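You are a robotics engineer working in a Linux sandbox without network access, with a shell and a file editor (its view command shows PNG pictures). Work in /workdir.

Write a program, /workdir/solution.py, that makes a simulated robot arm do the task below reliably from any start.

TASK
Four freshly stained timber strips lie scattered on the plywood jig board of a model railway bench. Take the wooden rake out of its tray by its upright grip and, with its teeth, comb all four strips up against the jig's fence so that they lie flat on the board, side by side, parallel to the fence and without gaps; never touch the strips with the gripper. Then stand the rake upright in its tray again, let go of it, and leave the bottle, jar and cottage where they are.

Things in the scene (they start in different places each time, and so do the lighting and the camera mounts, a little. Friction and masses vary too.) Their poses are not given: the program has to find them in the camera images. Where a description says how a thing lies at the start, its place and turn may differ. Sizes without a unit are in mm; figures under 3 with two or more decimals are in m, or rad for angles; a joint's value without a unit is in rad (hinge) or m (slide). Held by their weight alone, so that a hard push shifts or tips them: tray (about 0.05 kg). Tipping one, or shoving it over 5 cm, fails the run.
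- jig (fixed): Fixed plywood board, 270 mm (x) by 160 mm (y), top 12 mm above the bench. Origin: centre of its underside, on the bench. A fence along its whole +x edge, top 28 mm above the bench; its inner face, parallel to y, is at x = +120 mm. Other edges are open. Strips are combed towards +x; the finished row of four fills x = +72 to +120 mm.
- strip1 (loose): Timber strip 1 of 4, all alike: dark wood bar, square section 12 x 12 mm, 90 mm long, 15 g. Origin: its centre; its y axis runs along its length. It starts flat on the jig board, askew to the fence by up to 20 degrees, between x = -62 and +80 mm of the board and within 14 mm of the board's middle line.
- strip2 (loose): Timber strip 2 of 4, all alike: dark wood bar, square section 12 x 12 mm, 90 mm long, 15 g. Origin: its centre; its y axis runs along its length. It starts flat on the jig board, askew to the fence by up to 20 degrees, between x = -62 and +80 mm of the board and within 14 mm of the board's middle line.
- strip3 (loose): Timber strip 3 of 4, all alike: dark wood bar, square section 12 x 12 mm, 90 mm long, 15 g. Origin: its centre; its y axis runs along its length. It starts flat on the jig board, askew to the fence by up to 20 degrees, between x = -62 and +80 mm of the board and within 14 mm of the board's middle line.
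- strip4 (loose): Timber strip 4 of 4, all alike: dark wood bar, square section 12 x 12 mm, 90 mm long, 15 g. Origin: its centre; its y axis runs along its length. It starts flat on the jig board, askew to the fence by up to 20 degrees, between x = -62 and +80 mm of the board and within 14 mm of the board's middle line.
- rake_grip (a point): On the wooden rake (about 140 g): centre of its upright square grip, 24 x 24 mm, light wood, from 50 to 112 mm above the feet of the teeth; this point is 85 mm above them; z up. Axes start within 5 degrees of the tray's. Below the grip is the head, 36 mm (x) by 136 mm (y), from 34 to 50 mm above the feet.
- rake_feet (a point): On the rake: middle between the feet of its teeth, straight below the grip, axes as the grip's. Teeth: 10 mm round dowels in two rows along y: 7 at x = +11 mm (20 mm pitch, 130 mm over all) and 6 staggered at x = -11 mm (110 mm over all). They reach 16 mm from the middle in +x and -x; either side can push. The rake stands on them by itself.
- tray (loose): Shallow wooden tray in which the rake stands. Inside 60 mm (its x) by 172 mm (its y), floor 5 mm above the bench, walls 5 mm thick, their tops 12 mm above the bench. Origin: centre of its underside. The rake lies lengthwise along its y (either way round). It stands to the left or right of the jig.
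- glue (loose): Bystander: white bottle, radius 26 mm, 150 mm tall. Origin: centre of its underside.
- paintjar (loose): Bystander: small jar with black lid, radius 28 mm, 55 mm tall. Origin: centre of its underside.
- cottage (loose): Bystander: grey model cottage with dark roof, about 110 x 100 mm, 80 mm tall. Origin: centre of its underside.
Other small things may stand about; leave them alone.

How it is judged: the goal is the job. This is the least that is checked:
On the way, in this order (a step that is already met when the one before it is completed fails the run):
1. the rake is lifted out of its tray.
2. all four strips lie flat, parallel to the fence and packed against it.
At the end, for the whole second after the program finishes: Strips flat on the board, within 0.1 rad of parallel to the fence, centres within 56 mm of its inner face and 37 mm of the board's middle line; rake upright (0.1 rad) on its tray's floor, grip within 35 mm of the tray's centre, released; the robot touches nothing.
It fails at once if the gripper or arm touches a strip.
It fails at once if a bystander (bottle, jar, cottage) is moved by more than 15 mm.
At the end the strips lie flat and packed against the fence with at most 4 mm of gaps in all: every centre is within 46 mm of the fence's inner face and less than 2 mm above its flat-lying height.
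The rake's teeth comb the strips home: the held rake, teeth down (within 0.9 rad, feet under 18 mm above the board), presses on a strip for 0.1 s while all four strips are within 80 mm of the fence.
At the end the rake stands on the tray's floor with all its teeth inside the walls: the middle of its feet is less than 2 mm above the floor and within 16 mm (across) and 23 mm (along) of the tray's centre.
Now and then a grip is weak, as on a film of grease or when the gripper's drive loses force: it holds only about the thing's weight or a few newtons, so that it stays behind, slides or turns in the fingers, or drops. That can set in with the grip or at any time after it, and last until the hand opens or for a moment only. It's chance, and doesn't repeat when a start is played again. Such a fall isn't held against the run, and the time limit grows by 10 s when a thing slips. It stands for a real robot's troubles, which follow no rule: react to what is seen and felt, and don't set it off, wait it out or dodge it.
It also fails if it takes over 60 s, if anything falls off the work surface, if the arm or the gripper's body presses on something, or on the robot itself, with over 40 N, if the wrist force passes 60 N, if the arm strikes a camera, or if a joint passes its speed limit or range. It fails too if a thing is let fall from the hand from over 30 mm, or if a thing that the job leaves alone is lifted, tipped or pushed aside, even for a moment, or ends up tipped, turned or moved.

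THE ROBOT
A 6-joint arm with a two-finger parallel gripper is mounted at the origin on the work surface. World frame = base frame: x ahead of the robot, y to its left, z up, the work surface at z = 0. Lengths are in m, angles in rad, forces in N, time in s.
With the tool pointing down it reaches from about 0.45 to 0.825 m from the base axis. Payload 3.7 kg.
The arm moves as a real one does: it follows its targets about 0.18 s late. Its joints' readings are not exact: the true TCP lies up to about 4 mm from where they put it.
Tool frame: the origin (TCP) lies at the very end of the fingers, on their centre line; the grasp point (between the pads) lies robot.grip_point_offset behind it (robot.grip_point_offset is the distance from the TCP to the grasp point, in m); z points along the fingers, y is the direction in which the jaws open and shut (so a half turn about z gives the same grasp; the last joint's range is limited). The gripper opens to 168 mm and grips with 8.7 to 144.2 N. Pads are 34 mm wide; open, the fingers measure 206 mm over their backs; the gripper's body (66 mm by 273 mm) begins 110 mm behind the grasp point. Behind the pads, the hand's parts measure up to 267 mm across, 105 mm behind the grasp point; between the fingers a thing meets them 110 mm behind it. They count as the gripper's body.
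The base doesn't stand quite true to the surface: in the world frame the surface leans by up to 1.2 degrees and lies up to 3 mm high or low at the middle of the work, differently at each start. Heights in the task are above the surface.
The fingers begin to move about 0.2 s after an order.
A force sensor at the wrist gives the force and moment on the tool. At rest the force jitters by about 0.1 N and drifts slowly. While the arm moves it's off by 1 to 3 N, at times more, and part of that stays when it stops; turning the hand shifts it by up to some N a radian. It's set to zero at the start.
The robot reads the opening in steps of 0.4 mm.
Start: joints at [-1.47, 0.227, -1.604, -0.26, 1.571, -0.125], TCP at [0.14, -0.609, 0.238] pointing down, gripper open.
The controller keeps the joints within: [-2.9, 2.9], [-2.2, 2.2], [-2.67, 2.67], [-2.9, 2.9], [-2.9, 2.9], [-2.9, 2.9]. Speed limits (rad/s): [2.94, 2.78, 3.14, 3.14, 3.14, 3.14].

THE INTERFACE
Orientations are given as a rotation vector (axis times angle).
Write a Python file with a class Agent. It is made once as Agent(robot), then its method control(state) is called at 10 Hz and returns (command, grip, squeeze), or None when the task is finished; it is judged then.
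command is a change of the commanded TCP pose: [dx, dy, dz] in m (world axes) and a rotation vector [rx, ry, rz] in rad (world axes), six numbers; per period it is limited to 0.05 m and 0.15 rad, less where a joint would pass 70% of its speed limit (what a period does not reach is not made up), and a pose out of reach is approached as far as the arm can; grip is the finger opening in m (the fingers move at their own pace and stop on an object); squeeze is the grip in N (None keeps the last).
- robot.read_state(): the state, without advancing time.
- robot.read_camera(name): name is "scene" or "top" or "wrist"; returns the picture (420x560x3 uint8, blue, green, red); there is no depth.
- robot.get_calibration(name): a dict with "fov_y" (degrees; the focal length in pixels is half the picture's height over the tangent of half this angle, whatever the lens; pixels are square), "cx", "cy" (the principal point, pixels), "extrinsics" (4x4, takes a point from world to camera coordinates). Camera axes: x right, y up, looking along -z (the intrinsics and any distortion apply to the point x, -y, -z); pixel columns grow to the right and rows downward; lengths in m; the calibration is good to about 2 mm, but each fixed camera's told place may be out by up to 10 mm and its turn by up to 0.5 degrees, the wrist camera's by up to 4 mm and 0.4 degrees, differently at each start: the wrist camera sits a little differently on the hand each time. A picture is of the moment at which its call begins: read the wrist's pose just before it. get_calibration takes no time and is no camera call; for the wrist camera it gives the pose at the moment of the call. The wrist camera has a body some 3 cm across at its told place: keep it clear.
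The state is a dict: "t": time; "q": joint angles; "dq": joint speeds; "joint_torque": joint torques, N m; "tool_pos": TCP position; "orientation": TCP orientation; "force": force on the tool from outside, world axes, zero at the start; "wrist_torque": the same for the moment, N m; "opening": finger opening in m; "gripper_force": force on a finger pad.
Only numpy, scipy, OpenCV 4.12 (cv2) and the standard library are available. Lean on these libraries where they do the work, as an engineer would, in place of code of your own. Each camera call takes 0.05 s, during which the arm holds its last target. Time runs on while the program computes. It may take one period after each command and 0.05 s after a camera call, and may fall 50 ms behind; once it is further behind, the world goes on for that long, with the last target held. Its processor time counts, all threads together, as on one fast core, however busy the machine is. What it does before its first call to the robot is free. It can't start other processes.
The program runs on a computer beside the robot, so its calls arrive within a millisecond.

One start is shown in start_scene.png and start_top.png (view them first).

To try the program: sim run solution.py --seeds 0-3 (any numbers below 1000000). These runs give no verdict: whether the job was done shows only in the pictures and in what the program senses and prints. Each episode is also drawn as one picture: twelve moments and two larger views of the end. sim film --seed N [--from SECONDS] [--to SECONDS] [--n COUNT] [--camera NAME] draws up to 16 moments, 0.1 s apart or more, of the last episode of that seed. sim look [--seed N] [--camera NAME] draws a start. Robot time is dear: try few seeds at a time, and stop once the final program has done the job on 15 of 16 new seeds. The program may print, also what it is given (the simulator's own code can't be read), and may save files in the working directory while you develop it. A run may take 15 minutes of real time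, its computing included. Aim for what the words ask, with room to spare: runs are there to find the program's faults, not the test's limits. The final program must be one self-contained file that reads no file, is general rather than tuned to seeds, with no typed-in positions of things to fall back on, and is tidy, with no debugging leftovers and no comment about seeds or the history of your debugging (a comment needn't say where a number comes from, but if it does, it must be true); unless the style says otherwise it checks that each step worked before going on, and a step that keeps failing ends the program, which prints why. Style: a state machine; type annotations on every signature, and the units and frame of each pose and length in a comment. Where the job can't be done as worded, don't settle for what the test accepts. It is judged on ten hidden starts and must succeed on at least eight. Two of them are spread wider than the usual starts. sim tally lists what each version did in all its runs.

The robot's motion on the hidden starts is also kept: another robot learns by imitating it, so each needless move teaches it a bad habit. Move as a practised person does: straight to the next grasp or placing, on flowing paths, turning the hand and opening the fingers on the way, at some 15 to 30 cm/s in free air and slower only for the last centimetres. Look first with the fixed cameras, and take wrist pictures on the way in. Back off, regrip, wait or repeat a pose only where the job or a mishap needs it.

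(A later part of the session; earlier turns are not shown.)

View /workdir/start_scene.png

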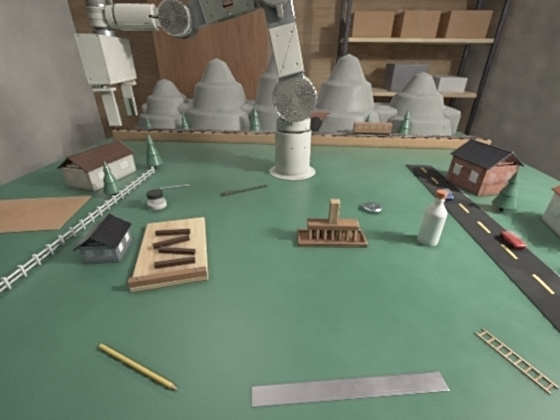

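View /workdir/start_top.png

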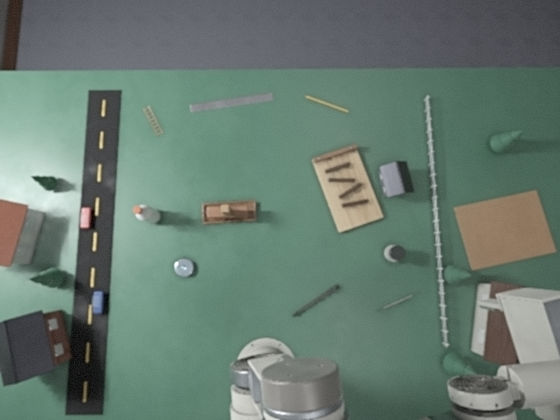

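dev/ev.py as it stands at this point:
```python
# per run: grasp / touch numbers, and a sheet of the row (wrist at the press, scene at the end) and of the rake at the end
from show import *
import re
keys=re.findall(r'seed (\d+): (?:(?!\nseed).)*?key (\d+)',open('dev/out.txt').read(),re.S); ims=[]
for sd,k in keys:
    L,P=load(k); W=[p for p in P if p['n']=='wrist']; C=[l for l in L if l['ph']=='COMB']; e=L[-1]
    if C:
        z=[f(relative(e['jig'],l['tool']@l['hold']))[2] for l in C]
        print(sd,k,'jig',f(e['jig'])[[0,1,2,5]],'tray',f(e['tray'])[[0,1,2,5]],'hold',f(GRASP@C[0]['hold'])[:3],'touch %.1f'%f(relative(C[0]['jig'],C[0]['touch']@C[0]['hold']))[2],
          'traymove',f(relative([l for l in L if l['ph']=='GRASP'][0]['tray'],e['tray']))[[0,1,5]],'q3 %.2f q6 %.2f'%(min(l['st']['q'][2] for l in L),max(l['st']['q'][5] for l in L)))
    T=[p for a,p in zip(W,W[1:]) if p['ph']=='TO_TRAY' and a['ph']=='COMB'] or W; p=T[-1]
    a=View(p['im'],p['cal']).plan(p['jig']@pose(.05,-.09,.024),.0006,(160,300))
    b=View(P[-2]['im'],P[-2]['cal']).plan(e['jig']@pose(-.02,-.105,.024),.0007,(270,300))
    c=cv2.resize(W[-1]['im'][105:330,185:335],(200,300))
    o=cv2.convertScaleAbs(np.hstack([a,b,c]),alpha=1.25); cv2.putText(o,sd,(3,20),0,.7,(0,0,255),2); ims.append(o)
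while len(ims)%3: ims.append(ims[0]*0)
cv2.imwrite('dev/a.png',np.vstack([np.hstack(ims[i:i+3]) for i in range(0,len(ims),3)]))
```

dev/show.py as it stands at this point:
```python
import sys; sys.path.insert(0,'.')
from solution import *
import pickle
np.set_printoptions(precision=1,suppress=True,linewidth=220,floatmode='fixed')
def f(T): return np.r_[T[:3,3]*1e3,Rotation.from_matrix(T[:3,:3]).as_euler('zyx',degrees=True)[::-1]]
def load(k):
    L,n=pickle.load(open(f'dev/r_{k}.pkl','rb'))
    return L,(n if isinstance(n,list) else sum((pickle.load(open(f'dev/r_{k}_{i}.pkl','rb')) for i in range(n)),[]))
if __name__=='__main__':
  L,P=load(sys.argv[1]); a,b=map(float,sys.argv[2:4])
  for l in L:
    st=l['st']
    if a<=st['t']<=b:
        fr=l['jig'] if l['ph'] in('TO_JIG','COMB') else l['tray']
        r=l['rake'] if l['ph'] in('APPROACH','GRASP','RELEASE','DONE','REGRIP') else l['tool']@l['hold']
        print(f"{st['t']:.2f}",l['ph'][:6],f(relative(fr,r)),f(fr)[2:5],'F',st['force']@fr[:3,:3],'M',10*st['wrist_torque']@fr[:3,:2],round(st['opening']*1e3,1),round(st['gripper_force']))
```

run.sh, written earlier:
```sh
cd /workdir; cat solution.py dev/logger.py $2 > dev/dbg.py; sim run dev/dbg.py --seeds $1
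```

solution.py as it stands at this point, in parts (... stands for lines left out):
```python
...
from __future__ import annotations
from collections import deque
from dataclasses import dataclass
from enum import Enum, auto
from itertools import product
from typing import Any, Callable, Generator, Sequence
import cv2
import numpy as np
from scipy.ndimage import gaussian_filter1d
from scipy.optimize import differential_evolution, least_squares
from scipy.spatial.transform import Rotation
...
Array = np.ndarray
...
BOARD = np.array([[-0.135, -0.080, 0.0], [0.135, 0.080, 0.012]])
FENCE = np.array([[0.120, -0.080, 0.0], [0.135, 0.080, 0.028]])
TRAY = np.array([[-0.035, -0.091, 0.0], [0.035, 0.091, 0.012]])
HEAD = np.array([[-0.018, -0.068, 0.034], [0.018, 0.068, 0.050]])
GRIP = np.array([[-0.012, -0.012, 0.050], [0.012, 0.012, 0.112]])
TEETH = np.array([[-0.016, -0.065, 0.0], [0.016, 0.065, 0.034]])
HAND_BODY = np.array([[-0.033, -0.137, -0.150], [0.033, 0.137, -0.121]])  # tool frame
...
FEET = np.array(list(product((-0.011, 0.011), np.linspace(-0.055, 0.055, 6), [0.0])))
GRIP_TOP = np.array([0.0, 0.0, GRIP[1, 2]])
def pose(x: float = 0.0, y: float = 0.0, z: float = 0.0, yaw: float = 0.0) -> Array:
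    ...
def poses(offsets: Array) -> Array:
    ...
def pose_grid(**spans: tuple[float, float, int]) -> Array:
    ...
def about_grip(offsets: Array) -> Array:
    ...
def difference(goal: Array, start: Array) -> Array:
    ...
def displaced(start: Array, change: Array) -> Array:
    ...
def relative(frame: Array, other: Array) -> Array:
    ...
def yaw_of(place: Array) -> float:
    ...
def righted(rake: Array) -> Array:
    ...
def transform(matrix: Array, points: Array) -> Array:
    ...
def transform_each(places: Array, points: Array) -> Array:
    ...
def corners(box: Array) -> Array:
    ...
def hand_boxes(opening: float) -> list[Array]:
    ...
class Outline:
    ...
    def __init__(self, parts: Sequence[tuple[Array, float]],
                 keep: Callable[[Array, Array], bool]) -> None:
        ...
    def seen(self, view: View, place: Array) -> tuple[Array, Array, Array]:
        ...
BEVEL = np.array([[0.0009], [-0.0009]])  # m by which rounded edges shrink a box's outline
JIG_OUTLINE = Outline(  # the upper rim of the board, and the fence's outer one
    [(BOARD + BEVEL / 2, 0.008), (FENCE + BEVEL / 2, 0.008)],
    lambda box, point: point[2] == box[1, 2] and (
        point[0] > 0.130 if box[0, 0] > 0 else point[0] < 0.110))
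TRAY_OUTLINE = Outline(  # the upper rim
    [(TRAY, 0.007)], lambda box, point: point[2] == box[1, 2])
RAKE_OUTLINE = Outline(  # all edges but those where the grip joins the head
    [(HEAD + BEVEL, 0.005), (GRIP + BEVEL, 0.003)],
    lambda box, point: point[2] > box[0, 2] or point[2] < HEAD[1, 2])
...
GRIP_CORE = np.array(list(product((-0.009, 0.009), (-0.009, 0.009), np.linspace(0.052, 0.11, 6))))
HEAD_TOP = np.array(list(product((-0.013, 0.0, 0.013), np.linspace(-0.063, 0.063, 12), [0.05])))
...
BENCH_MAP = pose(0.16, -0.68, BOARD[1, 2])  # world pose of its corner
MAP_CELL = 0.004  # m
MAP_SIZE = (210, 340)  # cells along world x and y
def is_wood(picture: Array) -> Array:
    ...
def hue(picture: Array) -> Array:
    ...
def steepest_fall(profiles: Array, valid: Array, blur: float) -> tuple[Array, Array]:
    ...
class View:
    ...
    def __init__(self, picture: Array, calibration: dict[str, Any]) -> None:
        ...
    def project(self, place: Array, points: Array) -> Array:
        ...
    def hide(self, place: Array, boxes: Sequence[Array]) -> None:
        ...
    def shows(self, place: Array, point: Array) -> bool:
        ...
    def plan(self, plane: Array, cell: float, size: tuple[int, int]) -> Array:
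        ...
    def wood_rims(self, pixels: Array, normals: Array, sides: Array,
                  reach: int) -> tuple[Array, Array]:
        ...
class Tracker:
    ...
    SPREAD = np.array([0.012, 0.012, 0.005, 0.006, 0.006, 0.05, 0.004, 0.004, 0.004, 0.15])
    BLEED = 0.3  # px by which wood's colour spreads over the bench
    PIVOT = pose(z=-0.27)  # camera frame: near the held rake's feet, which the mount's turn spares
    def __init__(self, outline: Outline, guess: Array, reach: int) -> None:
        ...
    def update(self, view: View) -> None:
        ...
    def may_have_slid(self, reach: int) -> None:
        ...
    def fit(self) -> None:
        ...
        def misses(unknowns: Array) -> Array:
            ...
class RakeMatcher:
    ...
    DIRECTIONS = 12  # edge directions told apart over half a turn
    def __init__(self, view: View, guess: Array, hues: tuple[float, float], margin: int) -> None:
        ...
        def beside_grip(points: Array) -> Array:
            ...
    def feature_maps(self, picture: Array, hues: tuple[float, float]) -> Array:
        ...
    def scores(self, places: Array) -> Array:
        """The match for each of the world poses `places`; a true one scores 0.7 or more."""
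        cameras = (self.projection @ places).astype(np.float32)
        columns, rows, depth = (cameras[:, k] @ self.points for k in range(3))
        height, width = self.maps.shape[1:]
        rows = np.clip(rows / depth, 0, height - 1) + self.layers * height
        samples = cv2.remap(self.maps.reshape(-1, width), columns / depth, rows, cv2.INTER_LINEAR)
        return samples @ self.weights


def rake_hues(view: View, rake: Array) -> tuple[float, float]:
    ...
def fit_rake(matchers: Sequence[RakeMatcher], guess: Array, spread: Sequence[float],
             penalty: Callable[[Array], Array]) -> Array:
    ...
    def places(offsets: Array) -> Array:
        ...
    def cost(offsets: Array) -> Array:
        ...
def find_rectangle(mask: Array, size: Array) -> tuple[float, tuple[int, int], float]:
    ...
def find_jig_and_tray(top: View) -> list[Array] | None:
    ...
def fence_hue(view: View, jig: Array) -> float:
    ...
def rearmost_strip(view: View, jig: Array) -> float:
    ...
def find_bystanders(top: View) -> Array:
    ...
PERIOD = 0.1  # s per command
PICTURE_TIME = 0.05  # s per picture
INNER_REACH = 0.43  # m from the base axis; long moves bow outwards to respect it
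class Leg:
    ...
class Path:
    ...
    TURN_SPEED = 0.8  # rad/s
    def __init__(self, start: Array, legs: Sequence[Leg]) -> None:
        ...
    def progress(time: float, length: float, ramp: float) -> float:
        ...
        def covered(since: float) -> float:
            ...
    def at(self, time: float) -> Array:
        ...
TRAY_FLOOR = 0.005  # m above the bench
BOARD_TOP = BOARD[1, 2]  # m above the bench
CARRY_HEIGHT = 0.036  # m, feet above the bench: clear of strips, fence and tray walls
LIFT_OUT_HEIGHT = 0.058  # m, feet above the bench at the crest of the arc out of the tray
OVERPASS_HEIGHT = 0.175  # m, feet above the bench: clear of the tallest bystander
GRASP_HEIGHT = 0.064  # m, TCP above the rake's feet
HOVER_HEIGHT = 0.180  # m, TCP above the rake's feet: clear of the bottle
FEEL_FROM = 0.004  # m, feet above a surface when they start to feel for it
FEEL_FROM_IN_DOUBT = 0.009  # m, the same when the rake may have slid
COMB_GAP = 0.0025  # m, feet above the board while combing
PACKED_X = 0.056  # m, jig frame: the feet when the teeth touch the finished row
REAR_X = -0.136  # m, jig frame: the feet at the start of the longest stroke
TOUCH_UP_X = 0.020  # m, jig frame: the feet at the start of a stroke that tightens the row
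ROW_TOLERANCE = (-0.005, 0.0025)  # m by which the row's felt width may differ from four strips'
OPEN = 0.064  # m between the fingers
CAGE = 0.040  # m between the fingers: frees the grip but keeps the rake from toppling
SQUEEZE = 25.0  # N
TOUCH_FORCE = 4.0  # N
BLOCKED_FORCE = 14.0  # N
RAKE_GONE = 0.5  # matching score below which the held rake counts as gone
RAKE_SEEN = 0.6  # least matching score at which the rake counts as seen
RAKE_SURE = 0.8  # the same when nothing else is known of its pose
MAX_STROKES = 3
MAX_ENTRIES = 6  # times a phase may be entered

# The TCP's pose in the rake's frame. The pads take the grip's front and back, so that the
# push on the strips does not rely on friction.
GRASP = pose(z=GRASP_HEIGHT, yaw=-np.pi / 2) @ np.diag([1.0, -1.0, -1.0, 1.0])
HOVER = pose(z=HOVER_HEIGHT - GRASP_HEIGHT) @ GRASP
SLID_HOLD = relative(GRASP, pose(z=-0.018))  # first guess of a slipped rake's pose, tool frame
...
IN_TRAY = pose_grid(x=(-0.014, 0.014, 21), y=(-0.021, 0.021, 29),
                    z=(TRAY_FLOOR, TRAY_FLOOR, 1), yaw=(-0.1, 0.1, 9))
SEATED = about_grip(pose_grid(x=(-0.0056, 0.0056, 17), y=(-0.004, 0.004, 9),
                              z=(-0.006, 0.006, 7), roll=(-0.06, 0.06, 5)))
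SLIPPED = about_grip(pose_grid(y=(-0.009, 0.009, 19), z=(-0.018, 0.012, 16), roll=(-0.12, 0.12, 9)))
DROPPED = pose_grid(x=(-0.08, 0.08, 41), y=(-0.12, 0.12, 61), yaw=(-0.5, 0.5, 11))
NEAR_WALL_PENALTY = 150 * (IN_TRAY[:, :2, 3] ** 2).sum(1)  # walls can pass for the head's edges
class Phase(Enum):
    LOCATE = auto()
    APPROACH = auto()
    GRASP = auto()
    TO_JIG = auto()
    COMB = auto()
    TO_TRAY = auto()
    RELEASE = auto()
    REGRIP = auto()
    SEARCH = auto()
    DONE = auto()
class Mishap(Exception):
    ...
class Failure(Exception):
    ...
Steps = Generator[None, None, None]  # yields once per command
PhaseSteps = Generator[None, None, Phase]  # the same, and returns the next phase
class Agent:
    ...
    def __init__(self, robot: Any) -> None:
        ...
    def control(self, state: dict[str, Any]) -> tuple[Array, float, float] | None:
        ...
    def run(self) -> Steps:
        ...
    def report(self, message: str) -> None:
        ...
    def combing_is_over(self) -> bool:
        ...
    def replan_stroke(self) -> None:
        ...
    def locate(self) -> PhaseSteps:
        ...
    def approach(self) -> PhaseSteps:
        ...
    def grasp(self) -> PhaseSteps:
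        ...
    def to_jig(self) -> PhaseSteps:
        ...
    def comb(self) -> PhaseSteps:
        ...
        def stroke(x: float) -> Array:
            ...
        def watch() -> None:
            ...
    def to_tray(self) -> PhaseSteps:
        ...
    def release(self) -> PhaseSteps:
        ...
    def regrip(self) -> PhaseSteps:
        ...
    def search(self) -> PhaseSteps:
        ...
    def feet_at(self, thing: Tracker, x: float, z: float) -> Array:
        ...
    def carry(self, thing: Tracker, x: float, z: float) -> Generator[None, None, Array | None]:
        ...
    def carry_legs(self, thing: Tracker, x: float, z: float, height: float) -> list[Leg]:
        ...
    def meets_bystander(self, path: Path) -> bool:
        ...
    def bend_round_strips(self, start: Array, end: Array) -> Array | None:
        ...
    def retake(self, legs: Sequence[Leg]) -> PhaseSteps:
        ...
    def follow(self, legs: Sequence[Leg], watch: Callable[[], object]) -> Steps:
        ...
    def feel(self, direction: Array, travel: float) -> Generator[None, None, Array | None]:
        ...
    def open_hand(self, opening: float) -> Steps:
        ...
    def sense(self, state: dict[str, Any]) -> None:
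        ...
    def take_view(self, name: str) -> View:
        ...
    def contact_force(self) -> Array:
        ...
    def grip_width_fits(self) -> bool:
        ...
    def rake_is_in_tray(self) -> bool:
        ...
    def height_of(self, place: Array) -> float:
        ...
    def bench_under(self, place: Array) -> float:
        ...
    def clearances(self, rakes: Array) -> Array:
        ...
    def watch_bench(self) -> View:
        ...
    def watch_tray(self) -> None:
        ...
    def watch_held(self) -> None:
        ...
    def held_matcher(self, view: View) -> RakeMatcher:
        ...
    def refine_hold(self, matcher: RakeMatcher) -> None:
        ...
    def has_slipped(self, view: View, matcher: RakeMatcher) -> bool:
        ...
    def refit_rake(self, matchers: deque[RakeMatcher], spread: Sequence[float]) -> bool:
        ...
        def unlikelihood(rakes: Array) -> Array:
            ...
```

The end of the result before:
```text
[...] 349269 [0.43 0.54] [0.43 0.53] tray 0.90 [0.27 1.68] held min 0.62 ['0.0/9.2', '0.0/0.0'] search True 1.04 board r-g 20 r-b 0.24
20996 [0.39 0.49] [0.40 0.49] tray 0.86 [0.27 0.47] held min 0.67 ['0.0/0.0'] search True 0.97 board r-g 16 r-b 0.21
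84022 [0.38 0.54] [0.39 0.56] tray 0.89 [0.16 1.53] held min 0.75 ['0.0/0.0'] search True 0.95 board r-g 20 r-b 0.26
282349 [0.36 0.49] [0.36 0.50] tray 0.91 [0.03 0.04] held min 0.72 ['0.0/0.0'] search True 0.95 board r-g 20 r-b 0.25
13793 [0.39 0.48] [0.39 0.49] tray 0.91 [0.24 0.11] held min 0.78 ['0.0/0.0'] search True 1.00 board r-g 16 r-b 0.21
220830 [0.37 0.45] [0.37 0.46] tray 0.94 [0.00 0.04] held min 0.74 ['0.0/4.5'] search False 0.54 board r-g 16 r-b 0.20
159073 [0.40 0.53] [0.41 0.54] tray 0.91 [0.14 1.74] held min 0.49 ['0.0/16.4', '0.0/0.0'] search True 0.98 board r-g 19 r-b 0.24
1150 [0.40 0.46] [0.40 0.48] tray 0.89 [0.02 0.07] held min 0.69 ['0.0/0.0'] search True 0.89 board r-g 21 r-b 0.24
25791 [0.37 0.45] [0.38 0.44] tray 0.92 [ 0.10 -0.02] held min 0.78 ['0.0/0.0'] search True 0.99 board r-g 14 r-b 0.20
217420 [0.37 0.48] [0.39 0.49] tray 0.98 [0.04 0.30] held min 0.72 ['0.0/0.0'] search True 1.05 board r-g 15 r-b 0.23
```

```bash
cd /workdir; sed -i 's/RAKE_SURE = 0.8 /RAKE_SURE = 0.77 /; s/a true one scores 0.7 or more/a true one scores about 0.65 to 1/' solution.py; awk 'length>100{print FNR}' solution.py; md5sum solution.py; sh dev/run.sh 200-207 | grep -v drawn; python3 dev/ev.py
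```

View /workdir/dev/a.png

```text
adc76e81e7192851a9a434d723289a46  solution.py
seed 200: ran (16.8 s, 0.05 s of it while the program computed)
  peaks (forces smoothed over 0.04 s; joint_speed as a share of its limit): {'wrist_N': 10.72, 'joint_speed': 0.31}
  printed:
    11.0 s, COMB: the row's width differs from four strips' by -0.2 mm
    15.4 s, DONE: the strips are packed and the rake stands in its tray
    key 244814
seed 201: ran (16.4 s, 0.05 s of it while the program computed)
  peaks (forces smoothed over 0.04 s; joint_speed as a share of its limit): {'wrist_N': 9.52, 'joint_speed': 0.22}
  printed:
    10.3 s, COMB: the row's width differs from four strips' by -0.6 mm
    15.0 s, DONE: the strips are packed and the rake stands in its tray
    key 220906
seed 202: ran (16.65 s, 0.05 s of it while the program computed)
  peaks (forces smoothed over 0.04 s; joint_speed as a share of its limit): {'wrist_N': 20.98, 'joint_speed': 0.24}
  printed:
    10.4 s, COMB: the row's width differs from four strips' by -2.0 mm
    15.2 s, DONE: the strips are packed and the rake stands in its tray
    key 380118
seed 203: ran (17.65 s, 0.05 s of it while the program computed)
  peaks (forces smoothed over 0.04 s; joint_speed as a share of its limit): {'wrist_N': 8.1, 'joint_speed': 0.24}
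  printed:
    12.1 s, COMB: the row's width differs from four strips' by -0.4 mm
    16.2 s, DONE: the strips are packed and the rake stands in its tray
    key 19759
seed 204: ran (16.3 s, 0.05 s of it while the program computed)
  peaks (forces smoothed over 0.04 s; joint_speed as a share of its limit): {'wrist_N': 15.69, 'joint_speed': 0.27}
  printed:
    10.8 s, COMB: the row's width differs from four strips' by -1.6 mm
    14.9 s, DONE: the strips are packed and the rake stands in its tray
    key 338632
seed 205: ran (16.36 s, 0.06 s of it while the program computed)
  peaks (forces smoothed over 0.04 s; joint_speed as a share of its limit): {'wrist_N': 8.32, 'joint_speed': 0.33}
  printed:
    10.6 s, COMB: the row's width differs from four strips' by -0.4 mm
    15.0 s, DONE: the strips are packed and the rake stands in its tray
    key 39224
seed 206: ran (18.86 s, 0.16 s of it while the program computed)
  peaks (forces smoothed over 0.04 s; joint_speed as a share of its limit): {'wrist_N': 5.68, 'joint_speed': 0.29}
  printed:
    11.2 s, COMB: the row's width differs from four strips' by -0.5 mm
    15.6 s, TO_TRAY: the rake's feet did not meet the tray's floor firmly
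    fit 0.68 fit 0.82 17.5 s, DONE: the strips are packed and the rake stands in its tray
    key 30096
seed 207: ran (16.15 s)
  peaks (forces smoothed over 0.04 s; joint_speed as a share of its limit): {'wrist_N': 18.96, 'joint_speed': 0.33}
  printed:
    10.7 s, COMB: the row's width differs from four strips' by -3.3 mm
    14.8 s, DONE: the strips are packed and the rake stands in its tray
    key 361386
8 run
200 244814 jig [561.3 237.8  -0.5 -14.9] tray [452.1 -39.7  -2.7  -5.7] hold [ 0.7  0.7 -1.4] touch 5.7 traymove [ 0.2 -1.1 -0.1] q3 -2.45 q6 2.19
201 220906 jig [605.1  93.8  -3.8   4.1] tray [ 549.1 -270.1   -6.7    1.9] hold [ 0.7  0.7 -1.2] touch 12.0 traymove [ 0.1 -0.1 -0.1] q3 -2.26 q6 1.53
202 380118 jig [570.0  88.4  -4.8   8.4] tray [ 424.0 -257.5   -4.8   15.3] hold [ 1.4  1.7 -0.8] touch 9.7 traymove [ 0.3 -0.1 -0.1] q3 -2.39 q6 1.46
203 19759 jig [573.3 253.1  -5.6 -12.5] tray [633.0 -28.8  -2.7  -2.8] hold [-0.7  0.3 -1.0] touch 5.8 traymove [ 0.5 -0.0 -0.0] q3 -2.35 q6 2.20
204 338632 jig [571.8 124.2   0.2 -12.6] tray [ 567.8 -123.4   -2.2  -10.6] hold [ 0.0  2.0 -1.4] touch 8.5 traymove [-0.1  0.1  0.2] q3 -2.33 q6 1.93
205 39224 jig [525.4 136.3   0.9 -14.4] tray [ 425.9 -162.4    0.1  -18.7] hold [ 0.7  0.8 -1.2] touch 7.9 traymove [ 0.3 -0.2 -0.2] q3 -2.46 q6 2.01
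206 30096 jig [582.1 149.2  -4.0  -8.4] tray [ 573.4 -131.0   -1.6   17.1] hold [-1.4  1.9 -1.4] touch 4.3 traymove [0.3 0.3 0.5] q3 -2.30 q6 1.88
207 361386 jig [490.1 175.7   1.4   3.4] tray [519.1 -55.6   2.4 -10.1] hold [ 2.8  3.6 -1.3] touch 11.5 traymove [ 0.5 -0.1 -0.1] q3 -2.50 q6 1.74
```

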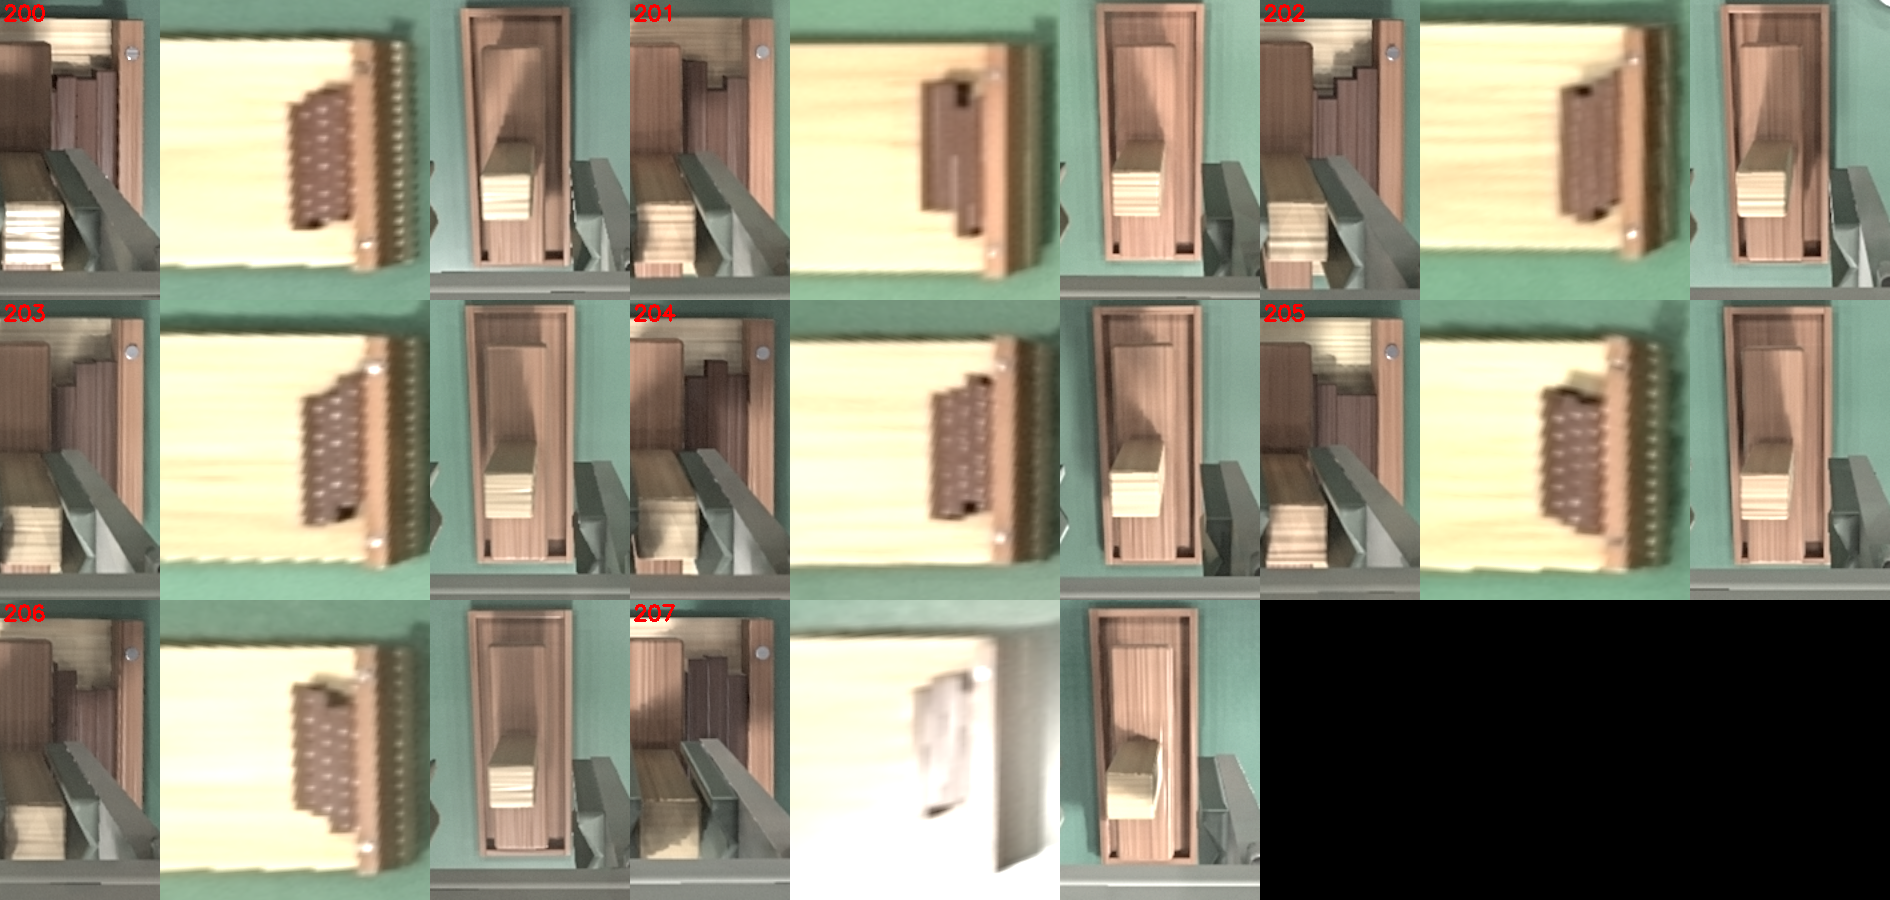

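```bash
cd /workdir; python3 dev/show.py 30096 13.4 15.7 | cut -c1-135 | awk 'NR%2==0'; python3 - <<'E'
import sys; sys.path.insert(0,'dev')
from show import *
for k in (244814,220906,380118,19759,338632,39224,30096,361386):
  L,P=load(k); c=[l for l in L if l['ph']=='COMB'][-1]; p=np.array([l['tool'][:3,3] for l in L]); t=np.array([l['st']['t'] for l in L])
  print(k,'touch/end height in final jig fit',f(relative(c['jig'],c['touch']@c['hold']))[2].round(1),f(relative(c['jig'],c['tool']@c['hold']))[2].round(1),'min grip N',round(min(l['st']['gripper_force'] for l in L if l['ph'] in('TO_JIG','COMB','TO_TRAY'))),'lift',round(1e3*(max(l['tool'][2,3] for l in L if l['ph']=='TO_JIG')-[l for l in L if l['ph']=='TO_JIG'][0]['tool'][2,3])))
E
sim run solution.py --seeds 208-215 | tee dev/out2.txt | grep -v drawn; python3 - <<'E'
import re,cv2,numpy as np
I=[cv2.resize(cv2.imread(p)[675:],(960,360)) for p in re.findall(r'picture: (\S+)',open('dev/out2.txt').read())]
cv2.imwrite('dev/a.png',np.vstack([np.hstack(I[i:i+2]) for i in range(0,8,2)]))
E
```

View /workdir/dev/a.png

```text
13.56 TO_TRA [-1.1  0.8 11.0  0.0  0.2  0.0] [-1.5  0.2 -0.1] F [ 0.8  0.6 -2.7] M [-0.0  0.1] 23.9 25
13.76 TO_TRA [ 0.3 -0.4 10.2 -0.1 -0.0  0.0] [-1.5  0.2 -0.1] F [ 0.4  0.1 -1.6] M [0.0 0.1] 23.9 25
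13.96 TO_TRA [ 0.2 -0.7  8.6 -0.1 -0.0  0.0] [-1.5  0.2 -0.1] F [ 0.2 -0.3 -1.7] M [0.1 0.2] 23.9 25
14.16 TO_TRA [-0.1 -0.6  6.5 -0.1  0.0  0.0] [-1.5  0.2 -0.1] F [ 0.4 -0.0 -1.7] M [-0.1  0.2] 23.9 25
14.36 TO_TRA [-0.1 -0.6  4.9 -0.1  0.0  0.0] [-1.5  0.2 -0.1] F [ 0.2  0.1 -1.8] M [-0.0  0.2] 23.9 25
14.56 TO_TRA [-0.1 -0.6  3.3 -0.1  0.0  0.0] [-1.5  0.2 -0.1] F [-0.1 -0.2 -1.4] M [-0.1  0.3] 23.9 25
14.76 TO_TRA [-0.1 -0.6  1.6 -0.1  0.0  0.0] [-1.5  0.2 -0.1] F [-0.6 -0.5 -1.6] M [0.0 0.4] 23.9 25
14.96 TO_TRA [-0.1 -0.6  0.0 -0.1  0.0  0.0] [-1.5  0.2 -0.1] F [ 0.2 -0.1 -1.7] M [-0.1  0.2] 23.9 25
15.16 TO_TRA [ 0.3 -0.9 -1.1 -0.1 -0.0  0.0] [-1.5  0.2 -0.1] F [-0.8 -0.0  2.2] M [0.2 3.0] 23.9 25
15.36 TO_TRA [ 0.1 -0.8 -2.9 -0.1 -0.0  0.0] [-1.5  0.2 -0.1] F [0.1 0.2 2.5] M [-0.3 -0.6] 23.9 25
15.56 REGRIP [-0.2  0.5 20.5 -0.1  0.1 -0.1] [-1.5  0.2 -0.1] F [0.4 0.1 2.4] M [-0.2 -2.4] 23.9 25
244814 touch/end height in final jig fit 12.0 15.5 min grip N 25 lift 52
220906 touch/end height in final jig fit 13.4 16.7 min grip N 25 lift 54
380118 touch/end height in final jig fit 12.8 15.8 min grip N 25 lift 53
19759 touch/end height in final jig fit 11.7 14.7 min grip N 25 lift 53
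338632 touch/end height in final jig fit 11.8 15.0 min grip N 25 lift 53
39224 touch/end height in final jig fit 13.6 17.1 min grip N 25 lift 53
30096 touch/end height in final jig fit 8.5 12.1 min grip N 25 lift 53
361386 touch/end height in final jig fit 13.9 17.2 min grip N 25 lift 53
seed 208: ran (15.61 s, 0.06 s of it while the program computed)
  peaks (forces smoothed over 0.04 s; joint_speed as a share of its limit): {'wrist_N': 18.17, 'joint_speed': 0.32}
  printed:
    10.3 s, COMB: the row's width differs from four strips' by -0.7 mm
    14.3 s, DONE: the strips are packed and the rake stands in its tray
seed 209: ran (18.55 s, 0.05 s of it while the program computed)
  peaks (forces smoothed over 0.04 s; joint_speed as a share of its limit): {'wrist_N': 22.82, 'joint_speed': 0.25}
  printed:
    12.4 s, COMB: the row's width differs from four strips' by -2.9 mm
    17.2 s, DONE: the strips are packed and the rake stands in its tray
seed 210: ran (16.55 s, 0.05 s of it while the program computed)
  peaks (forces smoothed over 0.04 s; joint_speed as a share of its limit): {'wrist_N': 17.57, 'joint_speed': 0.29}
  printed:
    10.8 s, COMB: the row's width differs from four strips' by +0.3 mm
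    15.2 s, DONE: the strips are packed and the rake stands in its tray
seed 211: ran (16.46 s, 0.06 s of it while the program computed)
  peaks (forces smoothed over 0.04 s; joint_speed as a share of its limit): {'wrist_N': 15.28, 'joint_speed': 0.24}
  printed:
    11.1 s, COMB: the row's width differs from four strips' by -2.3 mm
    15.2 s, DONE: the strips are packed and the rake stands in its tray
seed 212: ran (17.95 s)
  peaks (forces smoothed over 0.04 s; joint_speed as a share of its limit): {'wrist_N': 8.93, 'joint_speed': 0.29}
  printed:
    11.9 s, COMB: the row's width differs from four strips' by -1.5 mm
    16.6 s, DONE: the strips are packed and the rake stands in its tray
seed 213: ran (16.8 s)
  peaks (forces smoothed over 0.04 s; joint_speed as a share of its limit): {'wrist_N': 10.85, 'joint_speed': 0.3}
  printed:
    11.1 s, COMB: the row's width differs from four strips' by +0.2 mm
    15.5 s, DONE: the strips are packed and the rake stands in its tray
seed 214: ran (17.55 s, 0.05 s of it while the program computed)
  peaks (forces smoothed over 0.04 s; joint_speed as a share of its limit): {'wrist_N': 17.59, 'joint_speed': 0.31}
  printed:
    11.2 s, COMB: the row's width differs from four strips' by -1.0 mm
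    16.2 s, DONE: the strips are packed and the rake stands in its tray
seed 215: ran (16.0 s)
  peaks (forces smoothed over 0.04 s; joint_speed as a share of its limit): {'wrist_N': 14.58, 'joint_speed': 0.24}
  printed:
    10.2 s, COMB: the row's width differs from four strips' by -1.7 mm
    14.7 s, DONE: the strips are packed and the rake stands in its tray
8 run
```

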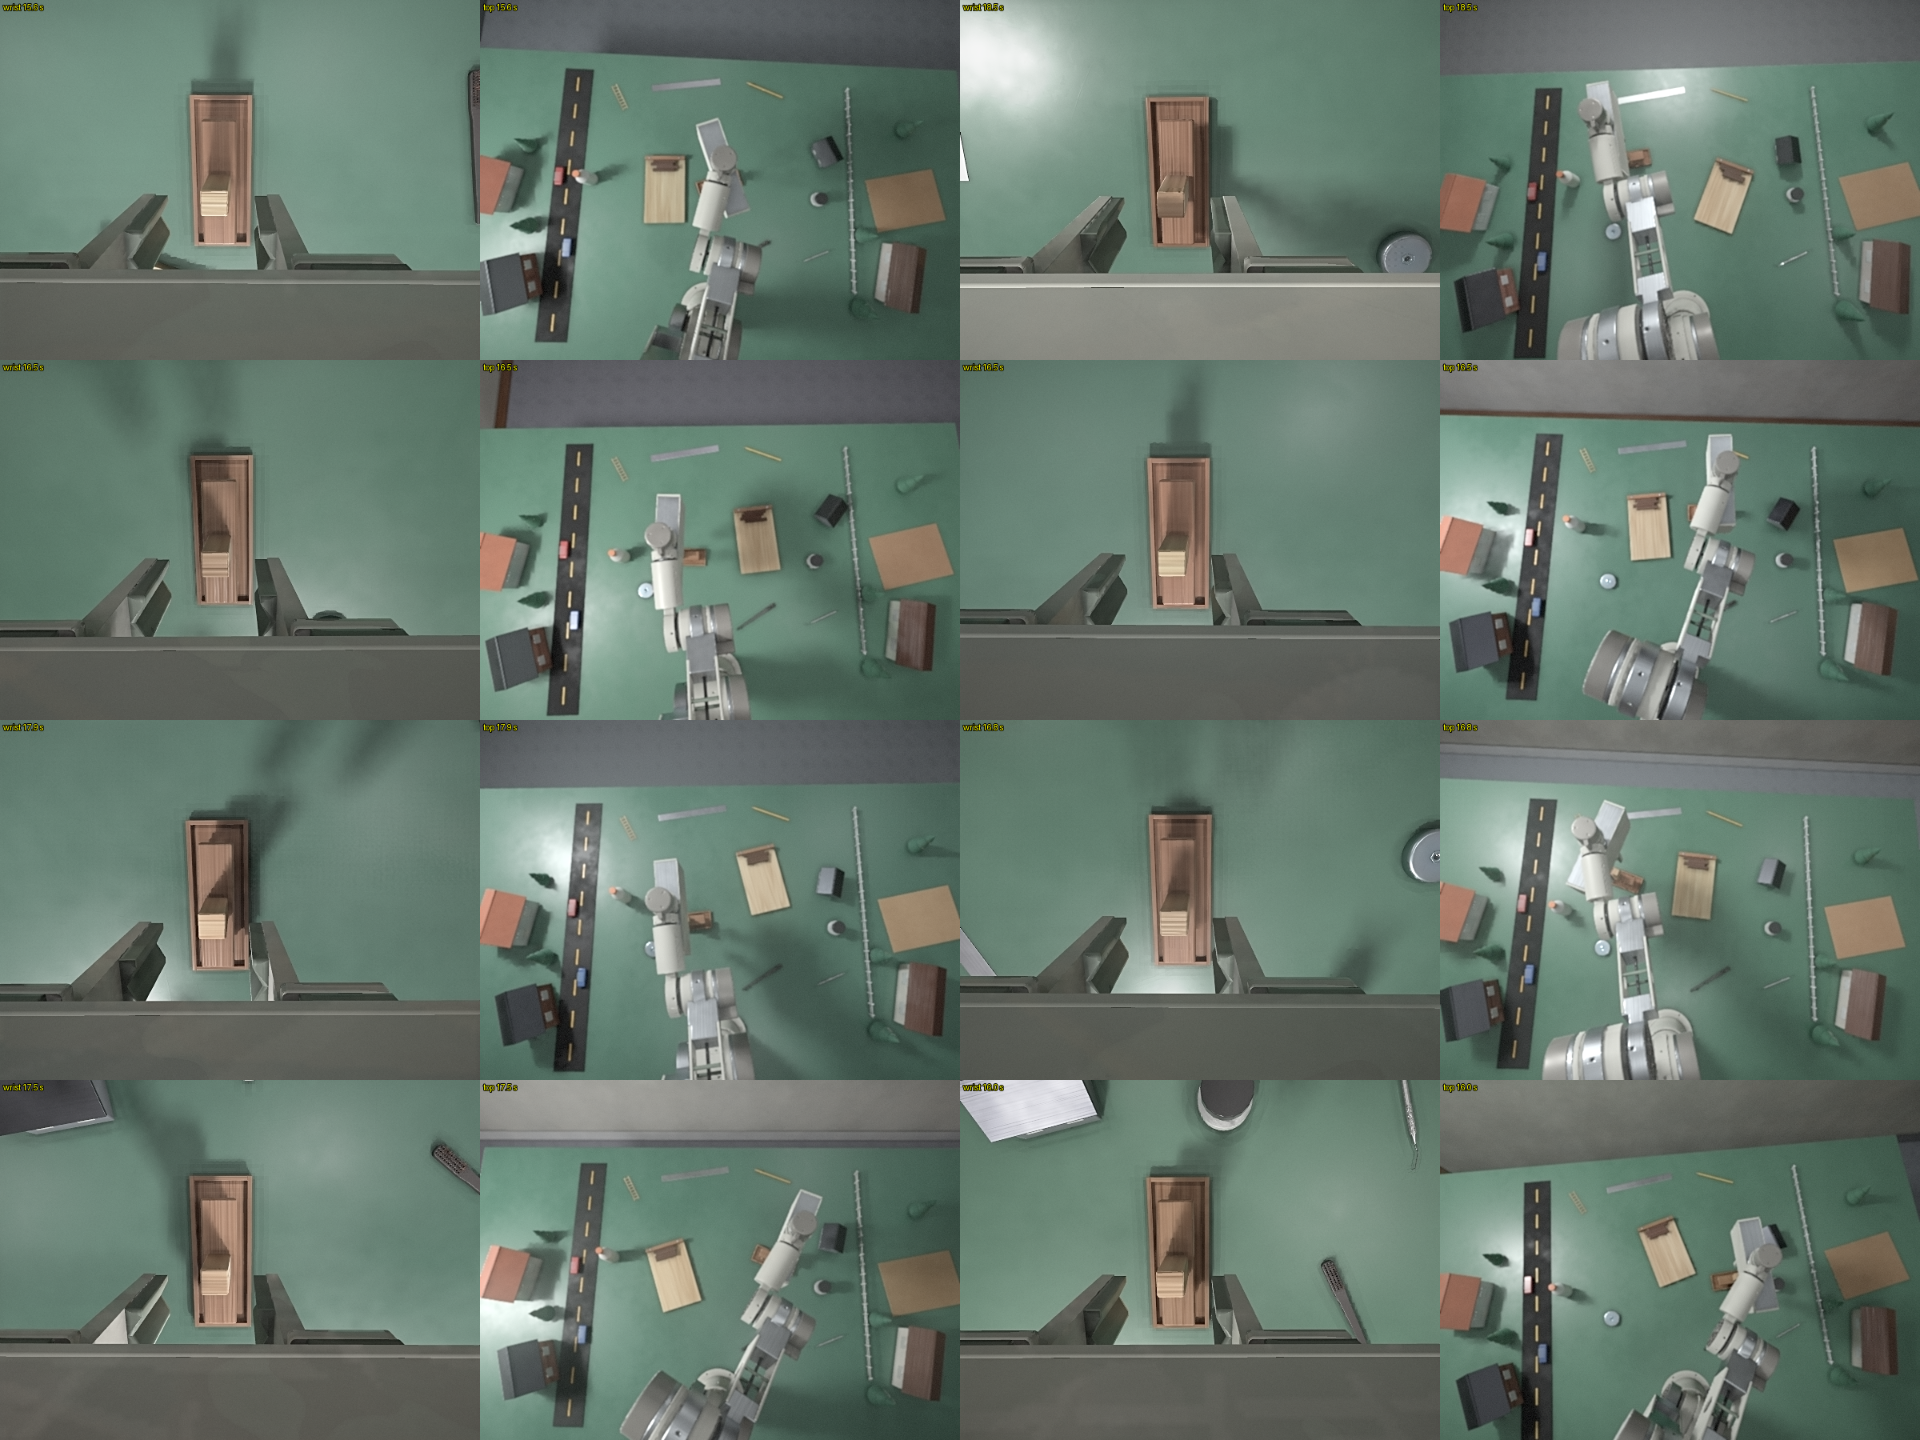

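```bash
cd /workdir; md5sum solution.py; grep -n -i 'seed\|todo\|debug\|pickle\|open(' solution.py; sim tally | tail -30; rm -f dev/*.pkl
```

```text
adc76e81e7192851a9a434d723289a46  solution.py
versions 1-1: 8 runs
version 2, dev/exp1.py: 3 runs, on seeds 3,5-6; peak wrist force 3 N, highest fall 0 mm, largest shift of a thing to be left alone 0 mm
version 3, dev/dbg.py: 4 runs, on seeds 3-6; peak wrist force 31 N, highest fall 0 mm, largest shift of a thing to be left alone 0 mm
version 4, dev/dbg.py: 6 runs, on seeds 0-5; peak wrist force 16 N, highest fall 5 mm, largest shift of a thing to be left alone 0 mm
version 5, dev/dbg.py: 6 runs, on seeds 0-5; peak wrist force 26 N, highest fall 24 mm, largest shift of a thing to be left alone 0 mm
version 6, dev/dbg.py: 5 runs, on seeds 0,2-3,6-7; peak wrist force 65 N, highest fall 19 mm, largest shift of a thing to be left alone 0 mm
version 7, dev/dbg.py: 3 runs, on seeds 2-3,7; peak wrist force 21 N, highest fall 14 mm, largest shift of a thing to be left alone 0 mm
version 8, dev/dbg.py: 9 runs, on seeds 10-18; peak wrist force 44 N, highest fall 0 mm, largest shift of a thing to be left alone 0 mm
version 9, dev/dbg.py: 3 runs, on seeds 11,15-16; peak wrist force 20 N, highest fall 0 mm, largest shift of a thing to be left alone 0 mm
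version 10, dev/dbg.py: 3 runs, on seeds 0-1,3; peak wrist force 10 N, highest fall 31 mm, largest shift of a thing to be left alone 0 mm
version 11, dev/dbg.py: 8 runs, on seeds 100-107; peak wrist force 22 N, highest fall 0 mm, largest shift of a thing to be left alone 0 mm
version 12, dev/dbg.py: 8 runs, on seeds 200-207; peak wrist force 21 N, highest fall 0 mm, largest shift of a thing to be left alone 0 mm
version 13, solution.py as it stands: 8 runs, on seeds 208-215; peak wrist force 23 N, highest fall 0 mm, largest shift of a thing to be left alone 0 mm
```

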